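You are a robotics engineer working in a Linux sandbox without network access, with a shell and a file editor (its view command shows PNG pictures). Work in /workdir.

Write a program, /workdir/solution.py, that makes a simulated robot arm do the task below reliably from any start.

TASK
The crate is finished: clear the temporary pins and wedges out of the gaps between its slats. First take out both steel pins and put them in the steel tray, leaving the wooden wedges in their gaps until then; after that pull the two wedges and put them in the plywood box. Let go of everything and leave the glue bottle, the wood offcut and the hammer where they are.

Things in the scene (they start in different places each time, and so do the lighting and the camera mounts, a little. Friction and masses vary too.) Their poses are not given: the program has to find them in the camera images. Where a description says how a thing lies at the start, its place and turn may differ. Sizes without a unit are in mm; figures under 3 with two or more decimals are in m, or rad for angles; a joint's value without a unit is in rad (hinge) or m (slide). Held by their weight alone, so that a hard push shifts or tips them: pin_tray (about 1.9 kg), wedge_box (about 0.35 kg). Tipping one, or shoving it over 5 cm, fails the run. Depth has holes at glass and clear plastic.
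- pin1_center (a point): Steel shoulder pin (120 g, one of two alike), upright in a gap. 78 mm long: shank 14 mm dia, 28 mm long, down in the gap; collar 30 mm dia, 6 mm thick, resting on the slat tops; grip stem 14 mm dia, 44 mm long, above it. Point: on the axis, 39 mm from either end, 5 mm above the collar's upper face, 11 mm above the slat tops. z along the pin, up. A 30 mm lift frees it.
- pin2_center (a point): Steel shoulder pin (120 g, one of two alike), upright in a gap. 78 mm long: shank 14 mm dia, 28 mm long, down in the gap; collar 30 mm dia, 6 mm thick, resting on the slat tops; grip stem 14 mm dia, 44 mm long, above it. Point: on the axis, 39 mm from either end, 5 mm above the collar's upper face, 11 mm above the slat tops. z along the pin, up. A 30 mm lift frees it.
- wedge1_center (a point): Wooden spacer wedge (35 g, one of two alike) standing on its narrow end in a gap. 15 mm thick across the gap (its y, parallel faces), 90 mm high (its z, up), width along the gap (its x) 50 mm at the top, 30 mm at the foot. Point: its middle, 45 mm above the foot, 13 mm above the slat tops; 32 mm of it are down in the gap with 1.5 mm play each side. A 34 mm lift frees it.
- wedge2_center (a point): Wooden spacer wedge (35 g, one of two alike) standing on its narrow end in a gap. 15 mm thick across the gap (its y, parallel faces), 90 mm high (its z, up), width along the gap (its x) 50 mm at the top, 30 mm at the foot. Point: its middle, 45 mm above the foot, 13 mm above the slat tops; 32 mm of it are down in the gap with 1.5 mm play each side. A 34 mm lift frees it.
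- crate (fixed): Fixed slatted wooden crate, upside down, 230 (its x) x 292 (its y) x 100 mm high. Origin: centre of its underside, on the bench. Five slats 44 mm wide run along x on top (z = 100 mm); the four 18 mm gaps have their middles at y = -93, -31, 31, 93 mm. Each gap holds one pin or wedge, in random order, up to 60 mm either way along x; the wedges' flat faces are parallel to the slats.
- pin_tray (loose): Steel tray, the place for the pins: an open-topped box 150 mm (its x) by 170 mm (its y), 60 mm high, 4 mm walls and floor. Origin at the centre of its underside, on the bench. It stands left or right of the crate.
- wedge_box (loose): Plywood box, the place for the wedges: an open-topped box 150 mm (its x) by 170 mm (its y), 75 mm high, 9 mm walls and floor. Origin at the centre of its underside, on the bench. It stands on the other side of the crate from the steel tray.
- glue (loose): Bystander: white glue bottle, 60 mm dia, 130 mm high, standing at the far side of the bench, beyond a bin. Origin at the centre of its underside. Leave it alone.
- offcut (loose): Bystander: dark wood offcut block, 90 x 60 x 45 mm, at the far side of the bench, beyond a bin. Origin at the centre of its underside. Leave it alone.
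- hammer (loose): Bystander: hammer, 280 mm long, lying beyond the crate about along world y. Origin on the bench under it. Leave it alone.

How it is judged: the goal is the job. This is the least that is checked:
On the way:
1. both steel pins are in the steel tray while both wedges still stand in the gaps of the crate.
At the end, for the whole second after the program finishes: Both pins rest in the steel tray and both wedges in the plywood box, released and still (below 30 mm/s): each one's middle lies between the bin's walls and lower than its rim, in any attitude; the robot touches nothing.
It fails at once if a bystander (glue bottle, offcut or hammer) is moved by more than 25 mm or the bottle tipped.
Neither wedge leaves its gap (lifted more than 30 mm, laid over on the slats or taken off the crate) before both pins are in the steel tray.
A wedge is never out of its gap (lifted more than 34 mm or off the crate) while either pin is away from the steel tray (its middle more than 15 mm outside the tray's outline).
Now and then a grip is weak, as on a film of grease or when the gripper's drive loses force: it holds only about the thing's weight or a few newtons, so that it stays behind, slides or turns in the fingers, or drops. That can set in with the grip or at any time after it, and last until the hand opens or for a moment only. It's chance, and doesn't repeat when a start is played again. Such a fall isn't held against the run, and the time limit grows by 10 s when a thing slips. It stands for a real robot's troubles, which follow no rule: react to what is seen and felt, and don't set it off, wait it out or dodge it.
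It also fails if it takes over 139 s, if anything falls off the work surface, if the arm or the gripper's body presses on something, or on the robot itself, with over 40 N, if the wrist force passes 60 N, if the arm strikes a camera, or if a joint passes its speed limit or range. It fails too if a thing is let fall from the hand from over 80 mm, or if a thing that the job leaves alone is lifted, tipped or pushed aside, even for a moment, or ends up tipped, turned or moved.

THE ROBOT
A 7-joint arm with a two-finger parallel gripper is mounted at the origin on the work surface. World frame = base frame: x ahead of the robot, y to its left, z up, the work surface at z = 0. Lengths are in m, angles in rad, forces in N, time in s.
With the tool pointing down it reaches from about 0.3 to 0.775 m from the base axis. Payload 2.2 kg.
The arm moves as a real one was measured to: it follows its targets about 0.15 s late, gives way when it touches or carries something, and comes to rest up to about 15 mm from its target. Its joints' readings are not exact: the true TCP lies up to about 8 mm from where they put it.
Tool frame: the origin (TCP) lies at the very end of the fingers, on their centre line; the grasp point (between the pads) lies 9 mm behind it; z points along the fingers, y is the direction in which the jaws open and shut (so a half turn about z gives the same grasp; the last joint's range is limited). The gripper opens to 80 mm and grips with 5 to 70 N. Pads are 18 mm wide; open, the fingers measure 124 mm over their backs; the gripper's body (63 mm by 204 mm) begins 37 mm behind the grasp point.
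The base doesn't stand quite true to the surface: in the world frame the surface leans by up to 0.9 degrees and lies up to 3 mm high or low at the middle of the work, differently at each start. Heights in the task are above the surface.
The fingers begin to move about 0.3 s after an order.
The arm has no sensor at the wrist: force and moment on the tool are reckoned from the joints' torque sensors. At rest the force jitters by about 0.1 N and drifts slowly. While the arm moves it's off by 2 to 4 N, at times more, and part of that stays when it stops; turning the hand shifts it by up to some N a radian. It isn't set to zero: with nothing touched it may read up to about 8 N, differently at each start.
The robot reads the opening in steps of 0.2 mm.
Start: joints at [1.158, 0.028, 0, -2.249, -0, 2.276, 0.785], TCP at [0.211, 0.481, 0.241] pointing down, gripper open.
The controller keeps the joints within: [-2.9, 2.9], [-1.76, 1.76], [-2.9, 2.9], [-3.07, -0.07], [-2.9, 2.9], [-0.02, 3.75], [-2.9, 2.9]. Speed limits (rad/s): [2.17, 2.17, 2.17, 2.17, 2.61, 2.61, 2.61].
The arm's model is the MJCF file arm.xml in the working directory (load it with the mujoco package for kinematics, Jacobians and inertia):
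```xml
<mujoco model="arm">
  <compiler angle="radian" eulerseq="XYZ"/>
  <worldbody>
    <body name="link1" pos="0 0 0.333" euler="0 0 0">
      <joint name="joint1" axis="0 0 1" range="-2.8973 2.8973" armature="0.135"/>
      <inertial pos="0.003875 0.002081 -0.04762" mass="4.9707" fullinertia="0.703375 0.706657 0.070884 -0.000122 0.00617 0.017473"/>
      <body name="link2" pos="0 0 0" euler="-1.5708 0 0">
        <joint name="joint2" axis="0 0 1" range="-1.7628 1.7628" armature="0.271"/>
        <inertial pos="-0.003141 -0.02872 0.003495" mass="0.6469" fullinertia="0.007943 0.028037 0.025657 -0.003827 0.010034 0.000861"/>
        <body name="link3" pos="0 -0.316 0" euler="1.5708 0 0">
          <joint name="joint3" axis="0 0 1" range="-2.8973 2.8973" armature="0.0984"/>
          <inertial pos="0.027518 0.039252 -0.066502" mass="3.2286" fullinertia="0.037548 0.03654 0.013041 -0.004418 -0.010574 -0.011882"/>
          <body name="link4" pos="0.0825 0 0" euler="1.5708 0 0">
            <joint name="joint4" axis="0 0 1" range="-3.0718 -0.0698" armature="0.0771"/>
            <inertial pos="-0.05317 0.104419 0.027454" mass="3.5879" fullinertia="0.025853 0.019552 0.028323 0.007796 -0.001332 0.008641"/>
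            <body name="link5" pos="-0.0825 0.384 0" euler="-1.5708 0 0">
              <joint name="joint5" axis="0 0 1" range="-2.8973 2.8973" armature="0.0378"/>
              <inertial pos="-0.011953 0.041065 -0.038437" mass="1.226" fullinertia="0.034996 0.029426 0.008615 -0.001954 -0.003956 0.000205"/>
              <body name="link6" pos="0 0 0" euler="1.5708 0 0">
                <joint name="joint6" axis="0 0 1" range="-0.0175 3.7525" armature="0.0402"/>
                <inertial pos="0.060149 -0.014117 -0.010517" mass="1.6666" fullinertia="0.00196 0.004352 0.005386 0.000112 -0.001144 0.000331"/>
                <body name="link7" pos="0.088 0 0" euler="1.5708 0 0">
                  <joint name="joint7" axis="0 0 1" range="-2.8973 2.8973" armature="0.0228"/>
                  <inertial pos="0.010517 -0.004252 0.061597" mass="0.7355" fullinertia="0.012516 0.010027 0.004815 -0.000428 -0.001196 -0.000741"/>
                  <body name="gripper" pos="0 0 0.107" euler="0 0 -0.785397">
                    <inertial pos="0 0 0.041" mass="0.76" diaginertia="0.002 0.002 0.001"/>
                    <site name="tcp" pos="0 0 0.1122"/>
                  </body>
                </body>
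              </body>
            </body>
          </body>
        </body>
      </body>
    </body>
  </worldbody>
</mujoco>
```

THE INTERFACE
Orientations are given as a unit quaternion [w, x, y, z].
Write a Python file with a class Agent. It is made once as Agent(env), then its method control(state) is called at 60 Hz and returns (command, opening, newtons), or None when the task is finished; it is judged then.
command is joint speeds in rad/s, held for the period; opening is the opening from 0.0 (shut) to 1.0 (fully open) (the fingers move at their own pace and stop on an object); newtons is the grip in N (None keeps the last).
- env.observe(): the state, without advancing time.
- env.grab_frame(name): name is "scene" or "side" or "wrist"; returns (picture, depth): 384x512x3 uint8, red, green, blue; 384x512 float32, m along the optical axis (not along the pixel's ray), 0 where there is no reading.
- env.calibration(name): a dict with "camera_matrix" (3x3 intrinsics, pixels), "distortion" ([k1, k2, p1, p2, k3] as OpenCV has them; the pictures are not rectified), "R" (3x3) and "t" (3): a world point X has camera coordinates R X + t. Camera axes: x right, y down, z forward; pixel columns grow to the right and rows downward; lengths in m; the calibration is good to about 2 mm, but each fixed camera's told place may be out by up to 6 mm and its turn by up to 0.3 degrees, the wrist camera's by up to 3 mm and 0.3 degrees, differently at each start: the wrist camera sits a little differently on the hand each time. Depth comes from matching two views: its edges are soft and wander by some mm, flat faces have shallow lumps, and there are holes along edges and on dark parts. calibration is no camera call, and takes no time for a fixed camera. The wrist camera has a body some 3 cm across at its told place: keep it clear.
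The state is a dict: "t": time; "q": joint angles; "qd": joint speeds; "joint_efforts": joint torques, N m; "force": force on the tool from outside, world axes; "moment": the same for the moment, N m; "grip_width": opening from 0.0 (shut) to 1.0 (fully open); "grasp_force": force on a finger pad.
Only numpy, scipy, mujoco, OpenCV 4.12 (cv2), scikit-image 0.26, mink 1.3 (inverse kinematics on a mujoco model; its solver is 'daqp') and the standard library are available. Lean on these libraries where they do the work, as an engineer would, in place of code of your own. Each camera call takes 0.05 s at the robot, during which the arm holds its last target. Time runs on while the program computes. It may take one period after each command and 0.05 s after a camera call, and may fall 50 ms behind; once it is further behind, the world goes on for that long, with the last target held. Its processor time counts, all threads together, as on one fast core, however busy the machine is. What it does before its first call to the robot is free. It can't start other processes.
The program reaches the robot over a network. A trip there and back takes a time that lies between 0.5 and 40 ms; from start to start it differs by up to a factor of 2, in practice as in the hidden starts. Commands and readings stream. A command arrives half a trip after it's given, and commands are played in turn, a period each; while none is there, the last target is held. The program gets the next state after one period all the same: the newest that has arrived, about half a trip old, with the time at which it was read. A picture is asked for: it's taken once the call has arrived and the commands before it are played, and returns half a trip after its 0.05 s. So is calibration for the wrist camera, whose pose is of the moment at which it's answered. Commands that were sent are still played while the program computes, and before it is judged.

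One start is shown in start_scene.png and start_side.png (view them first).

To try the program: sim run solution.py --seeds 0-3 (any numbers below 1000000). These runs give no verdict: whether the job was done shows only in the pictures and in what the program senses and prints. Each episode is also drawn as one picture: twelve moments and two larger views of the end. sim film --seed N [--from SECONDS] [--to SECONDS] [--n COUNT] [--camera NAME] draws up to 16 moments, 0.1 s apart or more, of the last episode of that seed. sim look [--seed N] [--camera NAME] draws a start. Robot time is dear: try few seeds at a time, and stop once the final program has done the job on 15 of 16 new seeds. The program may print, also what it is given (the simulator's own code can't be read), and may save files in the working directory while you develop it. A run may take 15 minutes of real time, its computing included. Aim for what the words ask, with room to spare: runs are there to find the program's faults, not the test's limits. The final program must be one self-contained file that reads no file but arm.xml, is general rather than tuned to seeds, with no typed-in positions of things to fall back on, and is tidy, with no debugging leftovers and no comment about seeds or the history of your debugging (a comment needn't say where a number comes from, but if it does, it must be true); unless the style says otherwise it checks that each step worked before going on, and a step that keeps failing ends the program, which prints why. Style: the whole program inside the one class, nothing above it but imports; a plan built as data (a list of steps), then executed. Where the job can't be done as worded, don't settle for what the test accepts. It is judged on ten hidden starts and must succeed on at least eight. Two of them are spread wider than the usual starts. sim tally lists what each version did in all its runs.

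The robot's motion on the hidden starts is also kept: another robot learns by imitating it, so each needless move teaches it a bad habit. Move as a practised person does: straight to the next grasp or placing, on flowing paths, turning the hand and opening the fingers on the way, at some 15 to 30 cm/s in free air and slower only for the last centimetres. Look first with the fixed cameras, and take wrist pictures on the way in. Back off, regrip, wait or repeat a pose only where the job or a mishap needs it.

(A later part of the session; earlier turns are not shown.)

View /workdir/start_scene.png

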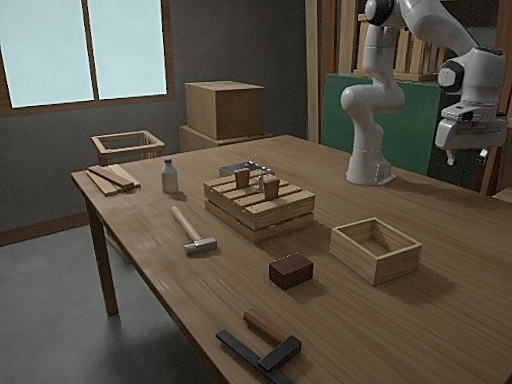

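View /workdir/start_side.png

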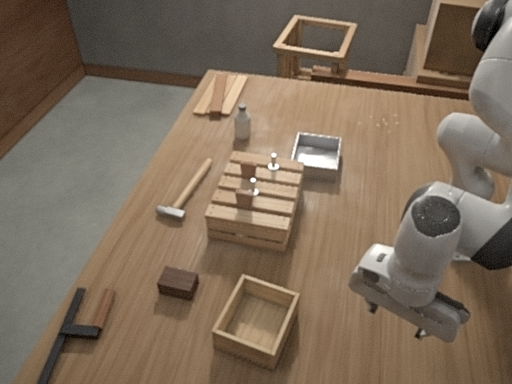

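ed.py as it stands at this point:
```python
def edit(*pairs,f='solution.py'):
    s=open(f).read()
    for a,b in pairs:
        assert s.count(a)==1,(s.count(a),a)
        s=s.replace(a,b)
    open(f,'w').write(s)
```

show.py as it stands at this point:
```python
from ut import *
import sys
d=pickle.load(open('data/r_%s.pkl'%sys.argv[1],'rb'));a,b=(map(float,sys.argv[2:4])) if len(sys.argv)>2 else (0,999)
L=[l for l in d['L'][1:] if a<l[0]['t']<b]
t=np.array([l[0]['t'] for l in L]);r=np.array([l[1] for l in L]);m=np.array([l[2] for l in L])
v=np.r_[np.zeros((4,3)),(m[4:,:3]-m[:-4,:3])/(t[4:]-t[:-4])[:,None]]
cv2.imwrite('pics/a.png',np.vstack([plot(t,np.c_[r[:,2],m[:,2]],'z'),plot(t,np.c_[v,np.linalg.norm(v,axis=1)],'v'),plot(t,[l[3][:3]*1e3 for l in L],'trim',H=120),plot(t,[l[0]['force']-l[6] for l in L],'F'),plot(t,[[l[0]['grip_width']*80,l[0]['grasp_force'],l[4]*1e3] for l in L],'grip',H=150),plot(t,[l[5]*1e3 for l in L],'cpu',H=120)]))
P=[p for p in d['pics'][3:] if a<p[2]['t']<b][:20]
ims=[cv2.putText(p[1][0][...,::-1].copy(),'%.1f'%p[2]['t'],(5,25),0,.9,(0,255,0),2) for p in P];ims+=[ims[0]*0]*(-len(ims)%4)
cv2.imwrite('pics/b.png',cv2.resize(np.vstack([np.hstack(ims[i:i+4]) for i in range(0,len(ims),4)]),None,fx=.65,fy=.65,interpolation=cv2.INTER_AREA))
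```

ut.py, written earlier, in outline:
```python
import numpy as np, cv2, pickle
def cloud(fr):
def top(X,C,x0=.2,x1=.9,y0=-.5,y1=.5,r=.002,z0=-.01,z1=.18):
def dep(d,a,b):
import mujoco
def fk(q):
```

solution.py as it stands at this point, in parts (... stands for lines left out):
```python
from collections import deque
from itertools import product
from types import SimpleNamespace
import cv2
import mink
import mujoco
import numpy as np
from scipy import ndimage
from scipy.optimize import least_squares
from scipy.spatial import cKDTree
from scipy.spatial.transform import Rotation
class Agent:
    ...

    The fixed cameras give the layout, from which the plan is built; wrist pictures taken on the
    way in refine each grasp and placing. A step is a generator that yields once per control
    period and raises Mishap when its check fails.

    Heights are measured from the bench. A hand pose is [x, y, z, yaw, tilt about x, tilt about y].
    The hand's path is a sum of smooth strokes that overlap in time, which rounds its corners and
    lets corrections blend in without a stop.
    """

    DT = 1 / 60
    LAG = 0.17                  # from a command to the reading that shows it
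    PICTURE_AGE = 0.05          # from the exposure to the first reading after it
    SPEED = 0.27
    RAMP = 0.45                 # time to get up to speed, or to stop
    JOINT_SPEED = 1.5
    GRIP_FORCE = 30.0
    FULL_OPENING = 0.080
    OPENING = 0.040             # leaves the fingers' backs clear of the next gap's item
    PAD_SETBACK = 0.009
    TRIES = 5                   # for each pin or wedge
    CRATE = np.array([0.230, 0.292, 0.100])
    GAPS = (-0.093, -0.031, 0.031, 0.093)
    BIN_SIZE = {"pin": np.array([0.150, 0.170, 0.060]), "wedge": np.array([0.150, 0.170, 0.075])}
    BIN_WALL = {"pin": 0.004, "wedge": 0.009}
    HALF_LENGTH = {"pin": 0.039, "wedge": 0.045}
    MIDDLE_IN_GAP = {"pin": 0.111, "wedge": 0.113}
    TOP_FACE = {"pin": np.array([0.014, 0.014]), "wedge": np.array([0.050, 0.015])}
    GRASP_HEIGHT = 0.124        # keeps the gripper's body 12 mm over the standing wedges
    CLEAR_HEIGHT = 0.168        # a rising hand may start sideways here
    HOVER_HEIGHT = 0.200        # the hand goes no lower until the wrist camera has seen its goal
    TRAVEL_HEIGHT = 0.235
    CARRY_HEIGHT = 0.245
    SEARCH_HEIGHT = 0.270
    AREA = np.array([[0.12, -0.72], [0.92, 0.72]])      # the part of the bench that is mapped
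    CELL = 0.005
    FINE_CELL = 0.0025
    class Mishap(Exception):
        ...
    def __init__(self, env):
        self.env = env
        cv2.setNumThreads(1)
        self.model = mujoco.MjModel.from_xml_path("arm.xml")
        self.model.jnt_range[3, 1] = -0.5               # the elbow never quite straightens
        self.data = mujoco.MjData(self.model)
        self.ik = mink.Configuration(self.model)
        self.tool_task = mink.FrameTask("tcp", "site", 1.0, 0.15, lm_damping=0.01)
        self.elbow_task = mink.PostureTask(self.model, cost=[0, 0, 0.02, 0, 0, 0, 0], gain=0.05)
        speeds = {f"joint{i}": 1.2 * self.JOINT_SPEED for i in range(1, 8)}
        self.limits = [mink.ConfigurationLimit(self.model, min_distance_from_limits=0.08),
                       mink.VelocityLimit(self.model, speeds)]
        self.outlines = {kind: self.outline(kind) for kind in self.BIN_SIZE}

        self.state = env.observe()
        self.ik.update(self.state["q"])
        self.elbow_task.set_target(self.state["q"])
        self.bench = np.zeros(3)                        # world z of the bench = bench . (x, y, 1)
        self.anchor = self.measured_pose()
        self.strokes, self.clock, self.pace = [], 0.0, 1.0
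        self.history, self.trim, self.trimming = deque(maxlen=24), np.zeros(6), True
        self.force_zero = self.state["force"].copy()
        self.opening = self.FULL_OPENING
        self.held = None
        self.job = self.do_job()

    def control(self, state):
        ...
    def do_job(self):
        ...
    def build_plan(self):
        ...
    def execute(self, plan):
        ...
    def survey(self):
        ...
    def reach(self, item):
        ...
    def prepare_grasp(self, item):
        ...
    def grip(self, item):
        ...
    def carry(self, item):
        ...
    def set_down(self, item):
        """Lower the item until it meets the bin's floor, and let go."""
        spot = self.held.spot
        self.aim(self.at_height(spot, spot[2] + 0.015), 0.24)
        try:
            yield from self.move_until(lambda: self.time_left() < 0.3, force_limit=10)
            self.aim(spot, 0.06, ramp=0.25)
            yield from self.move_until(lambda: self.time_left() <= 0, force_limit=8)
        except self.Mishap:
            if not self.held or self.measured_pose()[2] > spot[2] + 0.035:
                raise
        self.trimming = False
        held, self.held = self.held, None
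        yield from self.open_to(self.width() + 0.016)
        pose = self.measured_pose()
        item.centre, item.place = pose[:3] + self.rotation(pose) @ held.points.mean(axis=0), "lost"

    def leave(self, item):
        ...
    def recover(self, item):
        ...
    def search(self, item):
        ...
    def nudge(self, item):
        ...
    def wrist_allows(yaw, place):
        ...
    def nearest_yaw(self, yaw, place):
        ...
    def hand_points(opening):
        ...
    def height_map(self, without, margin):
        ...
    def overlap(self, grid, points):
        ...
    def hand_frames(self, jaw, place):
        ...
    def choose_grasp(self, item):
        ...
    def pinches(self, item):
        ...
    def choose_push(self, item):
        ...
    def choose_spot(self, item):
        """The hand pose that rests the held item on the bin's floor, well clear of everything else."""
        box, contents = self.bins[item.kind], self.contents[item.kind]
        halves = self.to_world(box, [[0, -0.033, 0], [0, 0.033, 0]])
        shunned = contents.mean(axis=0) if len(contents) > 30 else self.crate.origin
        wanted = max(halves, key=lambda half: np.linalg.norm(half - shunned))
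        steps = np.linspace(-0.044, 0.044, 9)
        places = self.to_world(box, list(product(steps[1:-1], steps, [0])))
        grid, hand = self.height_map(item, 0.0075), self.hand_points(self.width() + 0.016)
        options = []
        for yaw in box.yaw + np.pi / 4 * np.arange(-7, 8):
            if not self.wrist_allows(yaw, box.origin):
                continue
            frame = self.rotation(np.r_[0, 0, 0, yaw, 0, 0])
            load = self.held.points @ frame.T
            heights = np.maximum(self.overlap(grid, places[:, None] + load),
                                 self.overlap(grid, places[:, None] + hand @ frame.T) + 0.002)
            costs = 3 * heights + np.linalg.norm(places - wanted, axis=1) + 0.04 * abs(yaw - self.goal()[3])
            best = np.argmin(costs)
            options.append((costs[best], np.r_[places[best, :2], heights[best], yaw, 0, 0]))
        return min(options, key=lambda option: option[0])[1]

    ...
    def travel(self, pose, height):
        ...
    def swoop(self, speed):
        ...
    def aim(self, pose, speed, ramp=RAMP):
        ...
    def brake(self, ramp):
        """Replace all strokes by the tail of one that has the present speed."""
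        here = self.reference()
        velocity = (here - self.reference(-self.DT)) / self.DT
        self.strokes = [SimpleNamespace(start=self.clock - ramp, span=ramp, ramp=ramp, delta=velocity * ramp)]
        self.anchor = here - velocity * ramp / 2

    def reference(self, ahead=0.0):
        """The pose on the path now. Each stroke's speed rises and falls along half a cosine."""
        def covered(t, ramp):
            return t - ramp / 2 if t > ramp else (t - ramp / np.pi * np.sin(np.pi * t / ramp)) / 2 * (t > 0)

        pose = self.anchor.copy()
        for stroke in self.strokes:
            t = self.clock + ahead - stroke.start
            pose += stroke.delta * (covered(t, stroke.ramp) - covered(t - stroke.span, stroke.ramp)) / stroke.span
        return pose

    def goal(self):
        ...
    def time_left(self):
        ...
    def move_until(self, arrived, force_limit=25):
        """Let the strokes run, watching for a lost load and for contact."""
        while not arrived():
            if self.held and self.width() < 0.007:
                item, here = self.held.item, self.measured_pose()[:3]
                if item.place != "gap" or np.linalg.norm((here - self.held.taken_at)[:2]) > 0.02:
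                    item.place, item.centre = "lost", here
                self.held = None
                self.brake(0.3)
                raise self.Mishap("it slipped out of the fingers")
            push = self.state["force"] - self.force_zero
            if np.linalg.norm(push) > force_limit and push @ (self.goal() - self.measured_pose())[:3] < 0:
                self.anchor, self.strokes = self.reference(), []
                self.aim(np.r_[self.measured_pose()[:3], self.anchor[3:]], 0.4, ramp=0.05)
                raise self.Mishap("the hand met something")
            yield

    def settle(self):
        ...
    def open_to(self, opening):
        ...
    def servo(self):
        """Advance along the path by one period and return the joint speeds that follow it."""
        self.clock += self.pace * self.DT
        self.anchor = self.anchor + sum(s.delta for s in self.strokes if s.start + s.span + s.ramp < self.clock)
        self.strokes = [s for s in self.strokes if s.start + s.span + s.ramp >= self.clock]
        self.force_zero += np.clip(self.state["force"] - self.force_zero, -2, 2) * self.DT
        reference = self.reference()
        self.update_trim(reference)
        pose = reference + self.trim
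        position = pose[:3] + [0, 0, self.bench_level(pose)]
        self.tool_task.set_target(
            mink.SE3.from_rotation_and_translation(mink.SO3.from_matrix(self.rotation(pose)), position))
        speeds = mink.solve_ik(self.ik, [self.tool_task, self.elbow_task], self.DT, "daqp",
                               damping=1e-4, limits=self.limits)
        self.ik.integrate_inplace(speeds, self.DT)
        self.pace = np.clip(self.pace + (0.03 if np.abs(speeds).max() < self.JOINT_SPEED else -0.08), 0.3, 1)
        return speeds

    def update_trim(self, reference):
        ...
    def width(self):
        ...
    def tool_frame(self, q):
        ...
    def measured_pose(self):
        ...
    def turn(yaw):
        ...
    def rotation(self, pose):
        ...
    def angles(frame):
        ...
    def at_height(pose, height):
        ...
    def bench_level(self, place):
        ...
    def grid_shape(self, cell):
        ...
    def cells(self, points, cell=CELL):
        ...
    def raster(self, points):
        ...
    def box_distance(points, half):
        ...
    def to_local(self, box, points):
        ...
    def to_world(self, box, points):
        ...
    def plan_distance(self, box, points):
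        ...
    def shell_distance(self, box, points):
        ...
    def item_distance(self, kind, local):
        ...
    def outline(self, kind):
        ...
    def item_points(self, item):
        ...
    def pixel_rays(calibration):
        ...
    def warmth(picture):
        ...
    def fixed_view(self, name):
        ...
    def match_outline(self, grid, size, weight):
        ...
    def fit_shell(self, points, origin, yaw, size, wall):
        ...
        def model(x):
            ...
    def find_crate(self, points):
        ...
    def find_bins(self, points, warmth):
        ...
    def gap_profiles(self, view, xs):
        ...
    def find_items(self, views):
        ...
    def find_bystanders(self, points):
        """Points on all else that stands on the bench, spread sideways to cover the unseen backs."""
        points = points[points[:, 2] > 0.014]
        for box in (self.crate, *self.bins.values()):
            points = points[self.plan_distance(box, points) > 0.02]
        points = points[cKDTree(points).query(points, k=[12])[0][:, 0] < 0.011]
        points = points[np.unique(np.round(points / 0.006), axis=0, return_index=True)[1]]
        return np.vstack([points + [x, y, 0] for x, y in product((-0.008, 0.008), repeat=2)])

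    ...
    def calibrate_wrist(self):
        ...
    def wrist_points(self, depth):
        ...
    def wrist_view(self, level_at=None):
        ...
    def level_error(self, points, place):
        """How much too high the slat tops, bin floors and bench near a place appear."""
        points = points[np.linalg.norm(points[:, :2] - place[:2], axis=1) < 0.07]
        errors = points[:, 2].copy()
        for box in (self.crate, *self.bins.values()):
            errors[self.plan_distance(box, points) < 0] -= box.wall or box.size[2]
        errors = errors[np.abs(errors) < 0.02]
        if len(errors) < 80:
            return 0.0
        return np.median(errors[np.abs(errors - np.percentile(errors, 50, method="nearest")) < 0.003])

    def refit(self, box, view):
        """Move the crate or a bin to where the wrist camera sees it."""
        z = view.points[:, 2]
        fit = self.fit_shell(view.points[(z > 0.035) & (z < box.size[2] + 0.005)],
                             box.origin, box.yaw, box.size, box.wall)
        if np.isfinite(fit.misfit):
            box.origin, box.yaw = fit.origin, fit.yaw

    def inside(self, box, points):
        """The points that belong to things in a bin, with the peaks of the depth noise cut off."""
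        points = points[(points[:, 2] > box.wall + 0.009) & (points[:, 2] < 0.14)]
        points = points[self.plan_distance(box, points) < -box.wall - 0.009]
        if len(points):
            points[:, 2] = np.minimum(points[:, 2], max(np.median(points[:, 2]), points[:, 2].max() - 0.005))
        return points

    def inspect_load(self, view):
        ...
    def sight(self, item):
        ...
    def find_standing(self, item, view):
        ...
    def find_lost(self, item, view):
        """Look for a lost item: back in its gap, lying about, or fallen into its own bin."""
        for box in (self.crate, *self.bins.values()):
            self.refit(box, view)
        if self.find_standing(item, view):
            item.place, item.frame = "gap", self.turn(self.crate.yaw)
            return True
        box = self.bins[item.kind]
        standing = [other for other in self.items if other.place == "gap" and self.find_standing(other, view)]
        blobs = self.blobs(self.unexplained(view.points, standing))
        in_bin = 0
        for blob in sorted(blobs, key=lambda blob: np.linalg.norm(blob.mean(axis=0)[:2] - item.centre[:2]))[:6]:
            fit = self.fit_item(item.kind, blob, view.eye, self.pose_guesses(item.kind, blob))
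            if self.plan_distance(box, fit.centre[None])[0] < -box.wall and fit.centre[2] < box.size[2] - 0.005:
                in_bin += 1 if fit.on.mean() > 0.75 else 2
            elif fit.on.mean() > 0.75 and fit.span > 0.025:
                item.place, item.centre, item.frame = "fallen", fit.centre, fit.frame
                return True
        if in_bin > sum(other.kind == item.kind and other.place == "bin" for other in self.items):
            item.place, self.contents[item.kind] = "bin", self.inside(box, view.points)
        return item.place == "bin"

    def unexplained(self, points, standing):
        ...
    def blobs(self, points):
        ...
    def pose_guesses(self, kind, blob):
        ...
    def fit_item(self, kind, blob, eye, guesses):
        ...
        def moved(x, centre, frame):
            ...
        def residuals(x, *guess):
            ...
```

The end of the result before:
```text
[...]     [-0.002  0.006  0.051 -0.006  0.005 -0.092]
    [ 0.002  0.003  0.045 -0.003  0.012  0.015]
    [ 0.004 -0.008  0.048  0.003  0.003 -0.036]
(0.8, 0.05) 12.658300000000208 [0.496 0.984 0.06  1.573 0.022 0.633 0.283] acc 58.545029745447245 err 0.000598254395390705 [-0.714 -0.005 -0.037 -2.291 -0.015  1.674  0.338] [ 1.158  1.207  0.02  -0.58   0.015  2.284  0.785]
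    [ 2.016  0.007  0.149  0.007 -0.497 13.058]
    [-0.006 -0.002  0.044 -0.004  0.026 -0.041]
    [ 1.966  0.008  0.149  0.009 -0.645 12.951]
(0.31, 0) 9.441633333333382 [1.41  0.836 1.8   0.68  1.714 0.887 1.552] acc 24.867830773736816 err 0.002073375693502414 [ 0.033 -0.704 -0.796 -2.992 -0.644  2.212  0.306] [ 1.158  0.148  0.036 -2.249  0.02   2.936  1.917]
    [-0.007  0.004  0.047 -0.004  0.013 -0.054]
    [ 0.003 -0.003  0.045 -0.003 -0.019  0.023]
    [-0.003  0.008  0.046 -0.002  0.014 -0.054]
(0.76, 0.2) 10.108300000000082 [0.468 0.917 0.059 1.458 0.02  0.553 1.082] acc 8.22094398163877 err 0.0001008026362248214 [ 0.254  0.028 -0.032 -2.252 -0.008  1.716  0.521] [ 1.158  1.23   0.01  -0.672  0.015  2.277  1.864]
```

```bash
cd /workdir; python - <<'E'
from ed import edit
edit(("cost=[0, 0, 0.02, 0","cost=[0, 0, 0.3, 0"),
("""        points = points[self.plan_distance(box, points) < -box.wall - 0.009]
""","""        points = points[self.plan_distance(box, points) < -box.wall - 0.009]
        points = np.vstack([points[:0], *self.blobs(points)])
"""),
("""            costs = 3 * heights + np.linalg.norm(places - wanted, axis=1) + 0.04 * abs(yaw - self.goal()[3])
""","""            turning = 0.04 * abs(yaw - self.goal()[3]) + 0.01 * abs(np.sin(2 * (yaw - box.yaw)))
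            costs = 3 * heights + np.linalg.norm(places - wanted, axis=1) + turning
"""),
("np.abs(errors) < 0.02]","np.abs(errors) < 0.025]"))
E
python t3.py | grep -A0 acc
cat > slip_tail.py <<'E'

Dbg=Agent
class Agent(Dbg):
    until=-1;n=0
    def control(s,st):
        r=super().control(st)
        if r is None: return r
        h=s.held
        if h and not hasattr(h.item,'dropped'):
            mode=(['stay','bin','slide','bin'] if s.crate.origin[0]>.55 else ['slide','stay','bin','stay'])[s.n]
            if mode!='bin' or np.linalg.norm((s.reference()[:3]-s.bins[h.item.kind].origin)[:2])<.07 and s.reference()[2]<.21:
                h.item.dropped=1; s.n+=1; s.until=st['t']+dict(stay=.35,bin=.15,slide=.09)[mode]; s.p('INJECT',mode)
        if st['t']<s.until: r=(r[0],0.23,r[2])
        return r
E
rm data/r_*; cat solution.py dbg_tail.py slip_tail.py > slip.py; sim run slip.py --seeds 10-11 > log; cut -c1-170 log
```

```text
(0.775, 0) 12.97496666666689 [0.537 0.847 0.    1.32  0.002 0.488 0.828] acc 6.666476719846254 err 8.50871752407048e-05 [-0.    -0.033 -0.    -2.325 -0.001  1.876  0.284] [ 1.158  0.97   0.    -1.012 -0.     2.564  2.146]
--
(0.74, -0.26) 12.074966666666846 [0.599 1.083 0.    1.571 0.002 0.737 0.423] acc 9.340243625049505 err 0.00010464565936993349 [-0.695 -0.322 -0.    -2.759 -0.002  1.834 -0.053] [ 1.158  1.022  0.    -0.905  0.     2.915  0.785]
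--
(0.8, 0.05) 12.658300000000208 [0.527 0.985 0.    1.573 0.002 0.633 0.283] acc 58.50746432074955 err 0.0005980927876071408 [-0.714 -0.005 -0.    -2.291 -0.001  1.674  0.344] [ 1.158  1.207  0.    -0.58   0.     2.284  0.785]
--
(0.31, 0) 9.308300000000042 [0.89  0.917 0.001 0.68  0.014 0.924 1.574] acc 11.863280835193725 err 0.0021010170429841494 [-0.    -0.702 -0.    -2.992 -0.003  2.213  0.285] [ 1.158  0.148  0.001 -2.249  0.001  2.936  1.914]
--
(0.76, 0.2) 10.108300000000082 [0.513 0.917 0.    1.458 0.002 0.553 1.083] acc 8.220860659658882 err 0.00010093590311983436 [ 0.257  0.028 -0.    -2.252 -0.001  1.716  0.529] [ 1.158  1.23   0.    -0.672 -0.     2.277  1.864]
seed 10: ran (46.44 s, 0.72 s of it while the program computed)
  peaks (forces smoothed over 0.04 s; joint_speed as a share of its limit): {'wrist_N': 4.84, 'joint_speed': 0.57}
  printed:
    0.00 key 64_9 [(array([638.1,  90.9]), -0.19), (array([ 519.6, -311.6]), 0.09), (array([554.6, 414.8]), -0.06)] eye [ 79.1 -21.6 -92.3] call 0.05
    4.58 pin gap  see1 [11.6 -9.6  0. ] lvl 6.6 see1 [ 0.6 -1.6  0. ] lvl -0.1 | err [ 1.8  0.1 -1.3 -1.6  3.  -5.8] w 13.1 f 30 F [-0.5 -0.8 -1.1]
    4.58 INJECT stay
    carry (pin) at 5.4 s: it slipped out of the fingers
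    7.67 pin gap  see1 [ 1. -3.  0.] lvl -0.4 see1 [0.7 2.9 0. ] lvl -0.5 | err [ 0.5  0.  -0.7 -1.7 -0.3 -8. ] w 13.1 f 30 F [-1.1 -0.  -1.7]
    11.52    put hang 51.4 seen 40.4 n 792 spot [  0.  -33.   55.4] yaw 0.10 err [-2.4  0.5  1.3  3.3 -1.7 -8.3]
    15.50 pin gap  see1 [  9.8 -13.2   0. ] lvl -1.1 see1 [0.9 2.3 0. ] lvl 0.4 | err [ 0.2 -0.3  1.1 -5.  -4.2 -9.2] w 13.1 f 30 F [ 0.2 -0.4 -0.6]
    17.43 INJECT bin
    set_down (pin) at 18.1 s: it slipped out of the fingers
    19.67      fit 516 [ 504.5 -365.3   36.1] on 0.31 span 115 [ 505.3 -366.    38.7] [-4.6 -5.3 -7.1]
    19.67      fit 140 [524.5 -49.9  14.3] on 0.97 span 70 [526.4 -44.2  13.3] [-9.6  1.6  2.2]
    19.67 find_lost True fallen [526.4 -44.2  13.3] [-9.6  1.6  2.2] [1.6 9.9 0.1]
    19.67      push [[ 547.3  -73.3   12.7 1379.6  589.1 -114. ]
     [ 516.5  -52.9   12.7 1379.6  589.1 -114. ]]
    27.81 find_lost False lost [526.4 -44.2  13.3] [-9.6  1.6  2.2] [1.6 9.9 0.1]
    28.59 find_lost False lost [526.4 -44.2  13.3] [-9.6  1.6  2.2] [1.6 9.9 0.1]
    30.32      fit 453 [ 503.9 -368.2   34.9] on 0.34 span 114 [ 505.  -366.7   38.5] [-4.6 -5.4 -7.1]
    30.32 find_lost True bin [526.4 -44.2  13.3] [-9.6  1.6  2.2] [1.6 9.9 0.1]
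    33.95 wedge gap  see1 [  5.4 -11.5   0. ] lvl -0.6 see1 [0.6 1.5 0. ] lvl 0.3 | err [ 1.8 -0.6 -1.2  1.6 -5.9 -7.2] w 14.9 f 30 F [ 0.4 -0.5 -0.1]
    33.95 INJECT slide
    37.52    put hang 55.0 seen 64.2 n 471 spot [ 0.  33.  81.2] yaw -0.07 err [-1.1 -0.8  1.6 -9.3 -1.2 -8.8]
    40.95 wedge gap  see1 [ 9.5 -9.1  0. ] lvl -0.0 see1 [ 0.  -0.4  0. ] lvl -0.3 | err [ 0.   0.3  0.2  2.1  8.5 -6.8] w 14.9 f 30 F [-0.1  0.  -1.1]
    42.52 INJECT bin
    set_down (wedge) at 43.1 s: it slipped out of the fingers
    44.69      fit 434 [533.5 372.2  78. ] on 0.98 span 113 [528.9 372.3  55.1] [-3.9 -0.   9.2]
    44.69      fit 347 [562.  432.5  95.3] on 1.00 span 100 [559.  435.3  53.1] [-0.1 -0.2 10. ]
    44.69 find_lost True bin [555.8 371.7 112.6] [ 0.  0. 10.] [1.9 9.8 0. ]
    Done: both pins are in the steel tray and both wedges in the plywood box.
seed 11: ran (39.11 s, 0.47 s of it while the program computed)
  peaks (forces smoothed over 0.04 s; joint_speed as a share of its limit): {'wrist_N': 28.31, 'joint_speed': 0.35}
  printed:
    0.00 key 52_4 [(array([519.9,  43.3]), -0.27), (array([379.9, 419.7]), -0.14), (array([ 470.8, -233.4]), -0.02)] eye [ 80.  -24.3 -92.2] call 0.05
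    4.52 pin gap  see1 [ 0.2 -1.4  0. ] lvl 0.6 see1 [ 0.3 -0.   0. ] lvl -0.8 | err [ 0.8 -0.4 -1.   0.7 -2.4 -8.1] w 13.1 f 30 F [-0.   0.3 -1.7]
    4.52 INJECT slide
    8.53    put hang 51.1 seen 58.7 n 879 spot [-0.  33.  70.7] yaw -0.15 err [-1.  -0.7  2.8 -0.7  5.4 -4.8]
    12.44 pin gap  see1 [ 2.5 -0.7  0. ] lvl 1.7 see1 [-0.2 -0.4  0. ] lvl -0.9 | err [ 0.4  0.1 -0.4  5.4  5.  -7.5] w 13.1 f 30 F [ 0.2 -0.4 -1.2]
    12.44 INJECT stay
    carry (pin) at 13.3 s: it slipped out of the fingers
    15.53 pin gap  see1 [3.7 0.4 0. ] lvl 1.0 see1 [-0.9 -0.1  0. ] lvl -1.0 | err [  1.   -0.3  -0.2  -0.7   1.5 -10. ] w 13.1 f 30 F [-0.8  0.  -0.8]
    19.03    put hang 51.9 seen 42.5 n 845 spot [ -0.  -33.   55.9] yaw -0.15 err [-3.  -2.2  1.6  0.2  6.9 -7.6]
    22.73 wedge gap  see1 [ 2.2 -1.1  0. ] lvl 2.8 see1 [ 0.6 -0.4  0. ] lvl -0.6 | err [ 0.2 -0.3 -1.6  2.8  2.9 -6. ] w 14.9 f 30 F [0.3 0.1 0.2]
    25.02 INJECT bin
    set_down (wedge) at 25.6 s: it slipped out of the fingers
    27.19      fit 284 [ 461.6 -270.3   99. ] on 1.00 span 99 [ 458.  -270.5   54.6] [-0.1  0.6 10. ]
    27.19 find_lost True bin [ 461.6 -265.5  112.9] [ 0.  0. 10.] [2.6 9.6 0. ]
    30.18 wedge gap  see1 [-2.2 -3.   0. ] lvl 0.2 see1 [0.9 2.2 0. ] lvl 0.1 | err [ 0.6 -0.   0.  -1.1 -0.  -9.4] w 14.9 f 30 F [-1.3  0.1 -0.8]
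    30.18 INJECT stay
    carry (wedge) at 31.0 s: it slipped out of the fingers
    33.25 wedge gap  see1 [ 2.2 -2.4  0. ] lvl -0.3 see1 [0.7 2.5 0. ] lvl 1.4 | err [  0.7   0.2   0.2  -1.3   2.2 -10.3] w 14.9 f 30 F [-0.7 -0.3 -1.2]
    36.37    put hang 56.4 seen 51.4 n 419 spot [-0.  33.  65.4] yaw 0.00 err [-2.   0.7  1.8  3.5 -7.6 -7. ]
    Done: both pins are in the steel tray and both wedges in the plywood box.
seed 10 drawn, picture: /workdir/pics/film_28_10.png
seed 11 drawn, picture: /workdir/pics/film_28_11.png
2 run
```

```bash
cd /workdir; python show.py 64_9 17 46; cp pics/b.png pics/e.png; python show.py 52_4; python - <<'E'
from ut import *
from solution import *
d=pickle.load(open('data/r_64_9.pkl','rb'));s0=pickle.load(open('data/s0.pkl','rb'))['state'];a=Agent(SimpleNamespace(observe=lambda:s0))
print(d['crate'])
o=[top(v[1],np.zeros_like(v[1]).astype(np.uint8),x0=.35,x1=.75,y0=-.45,y1=.15,r=.001)[:,601:] for v in d['views'] if 19<v[0]<31]
cv2.imwrite('pics/d.png',np.vstack([np.hstack(o[:2]),np.hstack(o[2:4])]))
P=[v for v in d['views'] if 19<v[0]][0][1].astype(float)
c=SimpleNamespace(origin=np.array([.6381,.0909,0]),yaw=-.19,size=a.CRATE,wall=0);a.refit(c,SimpleNamespace(points=P));print(c)
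L=a.to_local(c,P);L=L[(L[:,1]>-.17)&(L[:,2]>.007)];print(len(L),np.percentile(L,[0,25,50,75,100],axis=0))
E
```

View /workdir/pics/e.png

View /workdir/pics/a.png

```text
namespace(origin=array([0.648, 0.081, 0.   ]), yaw=np.float64(-0.21087598753979608), size=array([0.23 , 0.292, 0.1  ]), wall=0, misfit=np.float64(3.877554960908205e-06))
namespace(origin=array([0.638, 0.091, 0.   ]), yaw=-0.19, size=array([0.23 , 0.292, 0.1  ]), wall=0)
140 [[-0.114 -0.162  0.007]
 [-0.099 -0.161  0.01 ]
 [-0.087 -0.16   0.014]
 [-0.073 -0.159  0.018]
 [-0.048 -0.153  0.026]]
```

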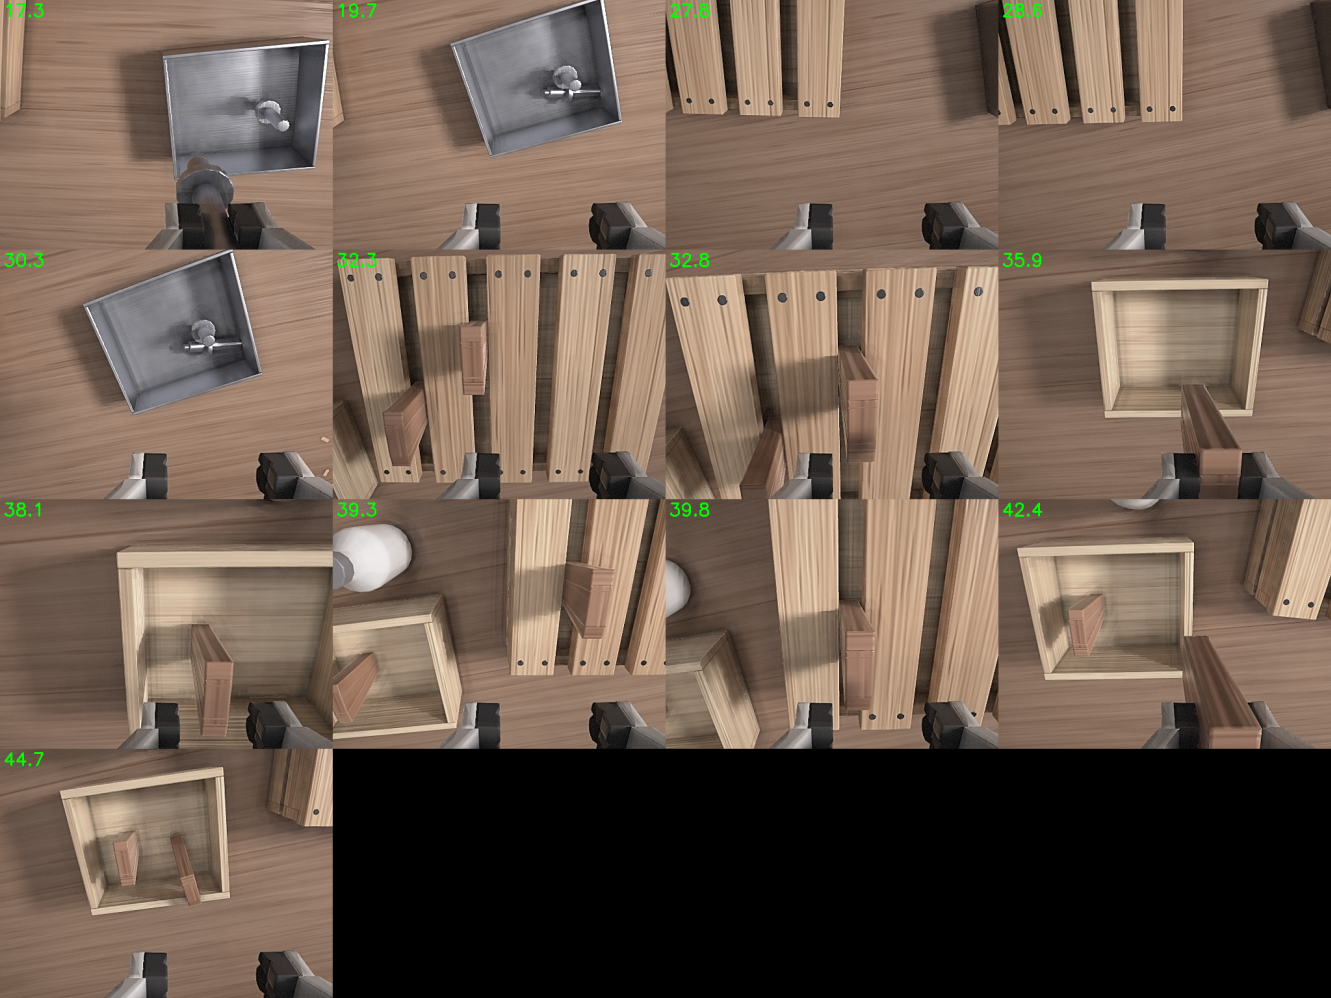

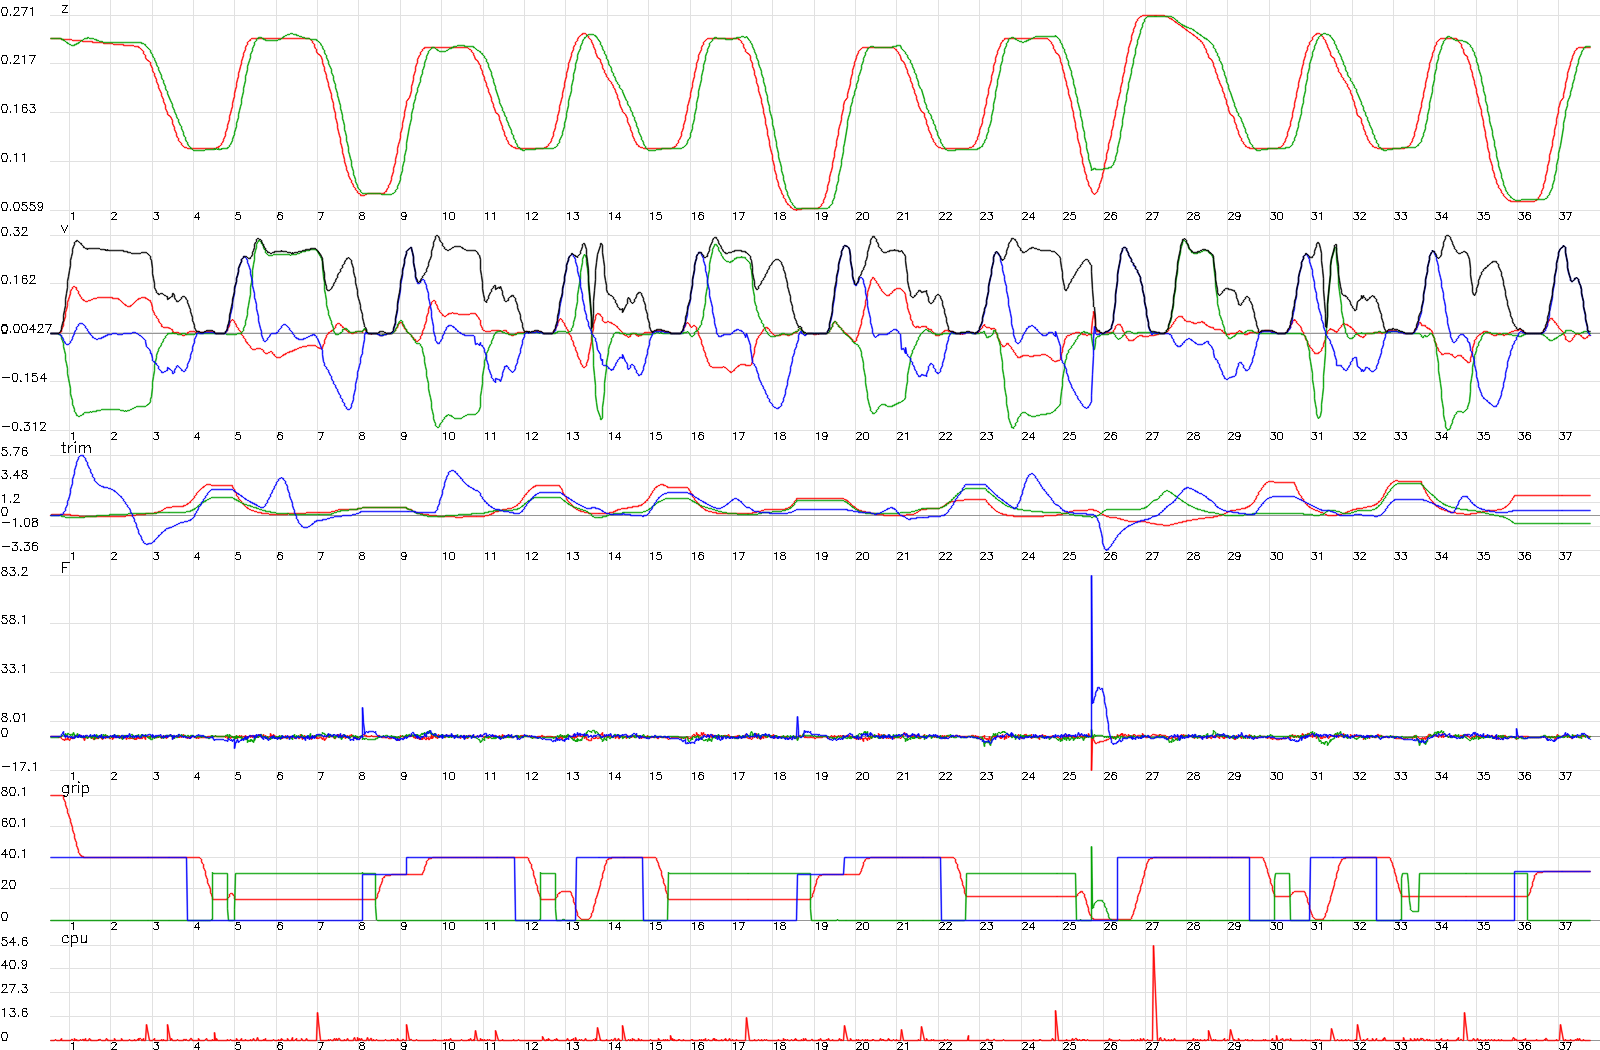

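```bash
cd /workdir; python - <<'E'
from ed import edit
edit(('''sees it."""
        z =''','''sees it. False if too little of it shows."""
        z ='''),
("""            box.origin, box.yaw = fit.origin, fit.yaw
""","""            box.origin, box.yaw = fit.origin, fit.yaw
        return np.isfinite(fit.misfit)
"""),
("""        for box in (self.crate, *self.bins.values()):
            self.refit(box, view)
""","""        points = view.points
        for box in (self.crate, *self.bins.values()):
            if not self.refit(box, view):               # a sliver of it must not pass for the item
                points = points[self.plan_distance(box, points) > 0.025]
"""),
("self.unexplained(view.points, standing)","self.unexplained(points, standing)"),
("""                self.brake(0.3)
""","""                if self.goal()[2] < self.CLEAR_HEIGHT:
                    self.halt()
                else:
                    self.brake(0.3)
"""),
("""                self.anchor, self.strokes = self.reference(), []
                self.aim(np.r_[self.measured_pose()[:3], self.anchor[3:]], 0.4, ramp=0.05)
""","                self.halt()\n"),
("""    def reference(self""",'''    def halt(self):
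        """Stop short, by taking the target back to where the hand is."""
        self.anchor, self.strokes = self.reference(), []
        self.aim(np.r_[self.measured_pose()[:3], self.anchor[3:]], 0.4, ramp=0.05)

    def reference(self'''),
("spot[2] + 0.015), 0.24)","spot[2] + 0.015), 0.21)"),
("""        except self.Mishap:
            if not self.held or self.measured_pose()[2] > spot[2] + 0.035:""","""        except self.Mishap:             # contact near the planned height is the floor
            if not self.held or self.measured_pose()[2] > spot[2] + 0.035:"""),
("""        self.pace = np.clip(""","""        # Near full stretch the joints have to turn fast, so the path's clock slows down.
        self.pace = np.clip("""),
("""    lets corrections blend in without a stop.
""","""    lets corrections blend in without a stop. An item's place is "gap", "bin", "fallen" or "lost".
"""))
E
sed -n 1,290p solution.py; awk 'length>120' solution.py; wc -l solution.py
```

```text
from collections import deque
from itertools import product
from types import SimpleNamespace

import cv2
import mink
import mujoco
import numpy as np
from scipy import ndimage
from scipy.optimize import least_squares
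from scipy.spatial import cKDTree
from scipy.spatial.transform import Rotation


class Agent:
    """Clears a crate: both pins into the steel tray, then both wedges into the plywood box.

    The fixed cameras give the layout, from which the plan is built; wrist pictures taken on the
    way in refine each grasp and placing. A step is a generator that yields once per control
    period and raises Mishap when its check fails.

    Heights are measured from the bench. A hand pose is [x, y, z, yaw, tilt about x, tilt about y].
    The hand's path is a sum of smooth strokes that overlap in time, which rounds its corners and
    lets corrections blend in without a stop. An item's place is "gap", "bin", "fallen" or "lost".
    """

    DT = 1 / 60
    LAG = 0.17                  # from a command to the reading that shows it
    PICTURE_AGE = 0.05          # from the exposure to the first reading after it
    SPEED = 0.27
    RAMP = 0.45                 # time to get up to speed, or to stop
    JOINT_SPEED = 1.5
    GRIP_FORCE = 30.0
    FULL_OPENING = 0.080
    OPENING = 0.040             # leaves the fingers' backs clear of the next gap's item
    PAD_SETBACK = 0.009
    TRIES = 5                   # for each pin or wedge

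    CRATE = np.array([0.230, 0.292, 0.100])
    GAPS = (-0.093, -0.031, 0.031, 0.093)
    BIN_SIZE = {"pin": np.array([0.150, 0.170, 0.060]), "wedge": np.array([0.150, 0.170, 0.075])}
    BIN_WALL = {"pin": 0.004, "wedge": 0.009}
    HALF_LENGTH = {"pin": 0.039, "wedge": 0.045}
    MIDDLE_IN_GAP = {"pin": 0.111, "wedge": 0.113}
    TOP_FACE = {"pin": np.array([0.014, 0.014]), "wedge": np.array([0.050, 0.015])}

    GRASP_HEIGHT = 0.124        # keeps the gripper's body 12 mm over the standing wedges
    CLEAR_HEIGHT = 0.168        # a rising hand may start sideways here
    HOVER_HEIGHT = 0.200        # the hand goes no lower until the wrist camera has seen its goal
    TRAVEL_HEIGHT = 0.235
    CARRY_HEIGHT = 0.245
    SEARCH_HEIGHT = 0.270

    AREA = np.array([[0.12, -0.72], [0.92, 0.72]])      # the part of the bench that is mapped
    CELL = 0.005
    FINE_CELL = 0.0025

    class Mishap(Exception):
        """A step did not work."""

    def __init__(self, env):
        self.env = env
        cv2.setNumThreads(1)
        self.model = mujoco.MjModel.from_xml_path("arm.xml")
        self.model.jnt_range[3, 1] = -0.5               # the elbow never quite straightens
        self.data = mujoco.MjData(self.model)
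        self.ik = mink.Configuration(self.model)
        self.tool_task = mink.FrameTask("tcp", "site", 1.0, 0.15, lm_damping=0.01)
        self.elbow_task = mink.PostureTask(self.model, cost=[0, 0, 0.3, 0, 0, 0, 0], gain=0.05)
        speeds = {f"joint{i}": 1.2 * self.JOINT_SPEED for i in range(1, 8)}
        self.limits = [mink.ConfigurationLimit(self.model, min_distance_from_limits=0.08),
                       mink.VelocityLimit(self.model, speeds)]
        self.outlines = {kind: self.outline(kind) for kind in self.BIN_SIZE}

        self.state = env.observe()
        self.ik.update(self.state["q"])
        self.elbow_task.set_target(self.state["q"])
        self.bench = np.zeros(3)                        # world z of the bench = bench . (x, y, 1)
        self.anchor = self.measured_pose()
        self.strokes, self.clock, self.pace = [], 0.0, 1.0
        self.history, self.trim, self.trimming = deque(maxlen=24), np.zeros(6), True
        self.force_zero = self.state["force"].copy()
        self.opening = self.FULL_OPENING
        self.held = None
        self.job = self.do_job()

    def control(self, state):
        self.state = state
        try:
            next(self.job)
        except StopIteration:
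            return None
        except self.Mishap as mishap:
            print(f"Giving up: {mishap}.")
            return None
        return self.servo(), self.opening / self.FULL_OPENING, self.GRIP_FORCE

    # ---------------------------------------------------------------- the plan

    def do_job(self):
        self.survey()
        yield from self.execute(self.build_plan())
        print("Done: both pins are in the steel tray and both wedges in the plywood box.")

    def build_plan(self):
        """A list of (step, item): pins before wedges, each pair in the order with the shorter path."""
        plan, start = [], self.anchor[:3]
        for kind in ("pin", "wedge"):
            end = self.bins[kind].origin
            pair = sorted((item for item in self.items if item.kind == kind),
                          key=lambda item: np.linalg.norm(item.centre - start) - np.linalg.norm(item.centre - end))
            plan += [(step, item) for item in pair
                     for step in (self.reach, self.grip, self.carry, self.set_down, self.leave)]
            start = end
        return plan

    def execute(self, plan):
        """Run the steps in turn. After a mishap, find the item and take up its steps again."""
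        index = 0
        while index < len(plan):
            step, item = plan[index]
            try:
                yield from step(item)
                index += 1
            except self.Mishap as mishap:
                item.failures += 1
                print(f"{step.__name__} ({item.kind}) at {self.state['t']:.1f} s: {mishap}")
                if item.failures >= self.TRIES:
                    raise self.Mishap(f"{self.TRIES} tries at one {item.kind} failed, the last because {mishap}")
                if not self.held:
                    yield from self.recover(item)
                own = [i for i, (_, other) in enumerate(plan) if other is item]
                resume = self.carry if self.held else self.reach
                index = own[-1] + 1 if item.place == "bin" else next(i for i in own if plan[i][0] == resume)
        yield from self.settle()

    def survey(self):
        """Find the bench, the crate, the bins, the pins and wedges, and whatever else stands about."""
        views = [self.fixed_view(name) for name in ("side", "scene")]
        points = np.vstack([view.points for view in views])
        self.bench = np.mean([view.plane for view in views], axis=0)
        self.anchor = self.measured_pose()
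        self.crate = self.find_crate(points)
        self.bins = self.find_bins(points, np.hstack([view.warmth for view in views]))
        self.contents = {kind: np.empty((0, 3)) for kind in self.bins}
        self.items = self.find_items(views)
        self.bystanders = self.find_bystanders(points)
        self.calibrate_wrist()

    # ---------------------------------------------------------------- the steps

    def reach(self, item):
        """Swing over the item and come down round it, correcting from two wrist pictures."""
        yield from self.travel(self.prepare_grasp(item), self.TRAVEL_HEIGHT)
        yield from self.swoop(0.15)
        if not self.sight(item):
            yield from self.settle()
            if not self.sight(item):
                item.place = "lost"
                raise self.Mishap("it is not where it was expected")
        grasp = self.prepare_grasp(item)
        self.aim(self.at_height(grasp, self.goal()[2]), 0.15, ramp=0.25)
        yield from self.move_until(lambda: self.time_left() < 0.45)
        yield from self.open_to(self.opening)

        if item.place == "gap":
            self.aim(grasp, 0.15)
            yield from self.move_until(lambda: self.reference(-self.LAG)[2] < grasp[2] + 0.064)
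        else:                           # a fallen item may lie close by a wall: line up first, then go gently
            self.aim(self.at_height(grasp, grasp[2] + 0.075), 0.2)
            yield from self.settle()
        before = item.centre
        self.sight(item)
        if np.linalg.norm(item.centre - before) > 0.014:
            self.brake(0.2)
            raise self.Mishap("the hand was not lined up with it")
        grasp[:3] += item.centre - before
        if item.place == "gap":
            self.aim(grasp, 0.1, ramp=0.25)
        else:
            self.aim(self.at_height(grasp, self.goal()[2]), 0.1, ramp=0.25)
            self.aim(grasp, 0.07)
        yield from self.move_until(lambda: self.time_left() < 0.08, force_limit=12)

    def prepare_grasp(self, item):
        """Set the fingers for the item and return the pose to take it in."""
        choice = self.choose_grasp(item)
        if choice is None:
            raise self.Mishap("there is no room for the hand where it lies")
        grasp, self.opening = choice
        return grasp

    def grip(self, item):
        """Close the fingers, and check by width and force that they have the item."""
        opened, self.opening = self.opening, 0.0
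        deadline = self.clock + 0.8 + opened / 0.09
        widths = deque(maxlen=4)
        while self.clock < deadline:
            widths.append(self.width())
            self.trimming = self.state["grasp_force"] < 1
            stopped = self.width() < opened - 0.003 and np.ptp(widths) < 0.0005
            if stopped and self.state["grasp_force"] > 0.6 * self.GRIP_FORCE:
                break
            yield
        missed = self.width() < 0.009
        if missed or self.state["grasp_force"] < 0.3 * self.GRIP_FORCE:
            yield from self.open_to(opened)
            raise self.Mishap("the fingers closed on nothing" if missed else "the grip is weak")
        pose = self.measured_pose()
        self.held = SimpleNamespace(item=item, taken_at=pose[:3],
                                    points=(self.item_points(item) - pose[:3]) @ self.rotation(pose))

    def carry(self, item):
        """Draw the item straight up, swing it over its bin, and look at both on the way in."""
        box = self.bins[item.kind]
        self.held.spot = self.choose_spot(item)
        yield from self.travel(self.held.spot, self.CARRY_HEIGHT)
        yield from self.swoop(0.2)
        view = self.wrist_view(box.origin)
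        self.refit(box, view)
        seen = self.inside(box, view.points[~view.by_hand])
        self.contents[item.kind] = np.vstack([self.contents[item.kind], seen])
        self.inspect_load(view)
        self.held.spot = self.choose_spot(item)
        self.aim(self.at_height(self.held.spot, self.goal()[2]), 0.15, ramp=0.3)
        yield from self.move_until(lambda: self.time_left() < 0.5)

    def set_down(self, item):
        """Lower the item until it meets the bin's floor, and let go."""
        spot = self.held.spot
        self.aim(self.at_height(spot, spot[2] + 0.015), 0.21)
        try:
            yield from self.move_until(lambda: self.time_left() < 0.3, force_limit=10)
            self.aim(spot, 0.06, ramp=0.25)
            yield from self.move_until(lambda: self.time_left() <= 0, force_limit=8)
        except self.Mishap:             # contact near the planned height is the floor
            if not self.held or self.measured_pose()[2] > spot[2] + 0.035:
                raise
        self.trimming = False
        held, self.held = self.held, None
        yield from self.open_to(self.width() + 0.016)
        pose = self.measured_pose()
        item.centre, item.place = pose[:3] + self.rotation(pose) @ held.points.mean(axis=0), "lost"

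    def leave(self, item):
        """Rise, and check on the way that the item has stayed in the bin."""
        box = self.bins[item.kind]
        self.aim(self.at_height(self.goal(), self.TRAVEL_HEIGHT), 0.24)
        yield from self.move_until(lambda: self.reference()[2] > self.CLEAR_HEIGHT)
        points = self.inside(box, self.wrist_view().points)
        own = points[np.linalg.norm(points[:, :2] - item.centre[:2], axis=1) < 0.03]
        if len(own) < 60 or np.median(own[:, 2]) > box.wall + 2 * self.HALF_LENGTH[item.kind] + 0.015:
            raise self.Mishap("it is not seen where it was put")
        item.place, self.contents[item.kind] = "bin", points

    def recover(self, item):
        """Get ready for another try: find a lost item, and push it clear if it cannot be taken."""
        for _ in range(self.TRIES):
            if item.place == "lost":
                yield from self.search(item)
            if item.place != "fallen" or self.choose_grasp(item):
                return
            yield from self.nudge(item)
        raise self.Mishap(f"a fallen {item.kind} could not be pushed clear")

    def search(self, item):
        """Look down on one place after another, nearest first, until the item is found."""
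        last = item.centre[:2]
        ring = [last + 0.16 * self.turn(angle)[:2, 0] for angle in np.radians(np.arange(0, 360, 60))]
        for spot in (self.goal()[:2], last, self.bins[item.kind].origin[:2], self.crate.origin[:2], *ring):
            radius = np.linalg.norm(spot)
            spot = spot * np.clip(radius, 0.36, 0.73) / radius
            yield from self.travel(np.r_[spot, 0, self.nearest_yaw(self.crate.yaw, spot), 0, 0], self.SEARCH_HEIGHT)
            self.opening = self.OPENING
            yield from self.settle()
            if self.find_lost(item, self.wrist_view(spot)):
                return
        raise self.Mishap(f"a lost {item.kind} is nowhere to be seen")

    def nudge(self, item):
        """Push the item along with shut fingers; the push ends early if it meets resistance."""
        push = self.choose_push(item)
        if push is None:
            raise self.Mishap(f"a {item.kind} has fallen where the fingers cannot get at it")
        self.opening, item.place = 0.0, "lost"
        start, end = push
        yield from self.travel(start, self.HOVER_HEIGHT)
        try:
            for pose, speed in ((self.at_height(start, start[2] + 0.07), 0.2), (start, 0.07), (end, 0.07)):
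                yield from self.move_until(lambda: self.time_left() < 0.15, force_limit=10)
959 solution.py
```

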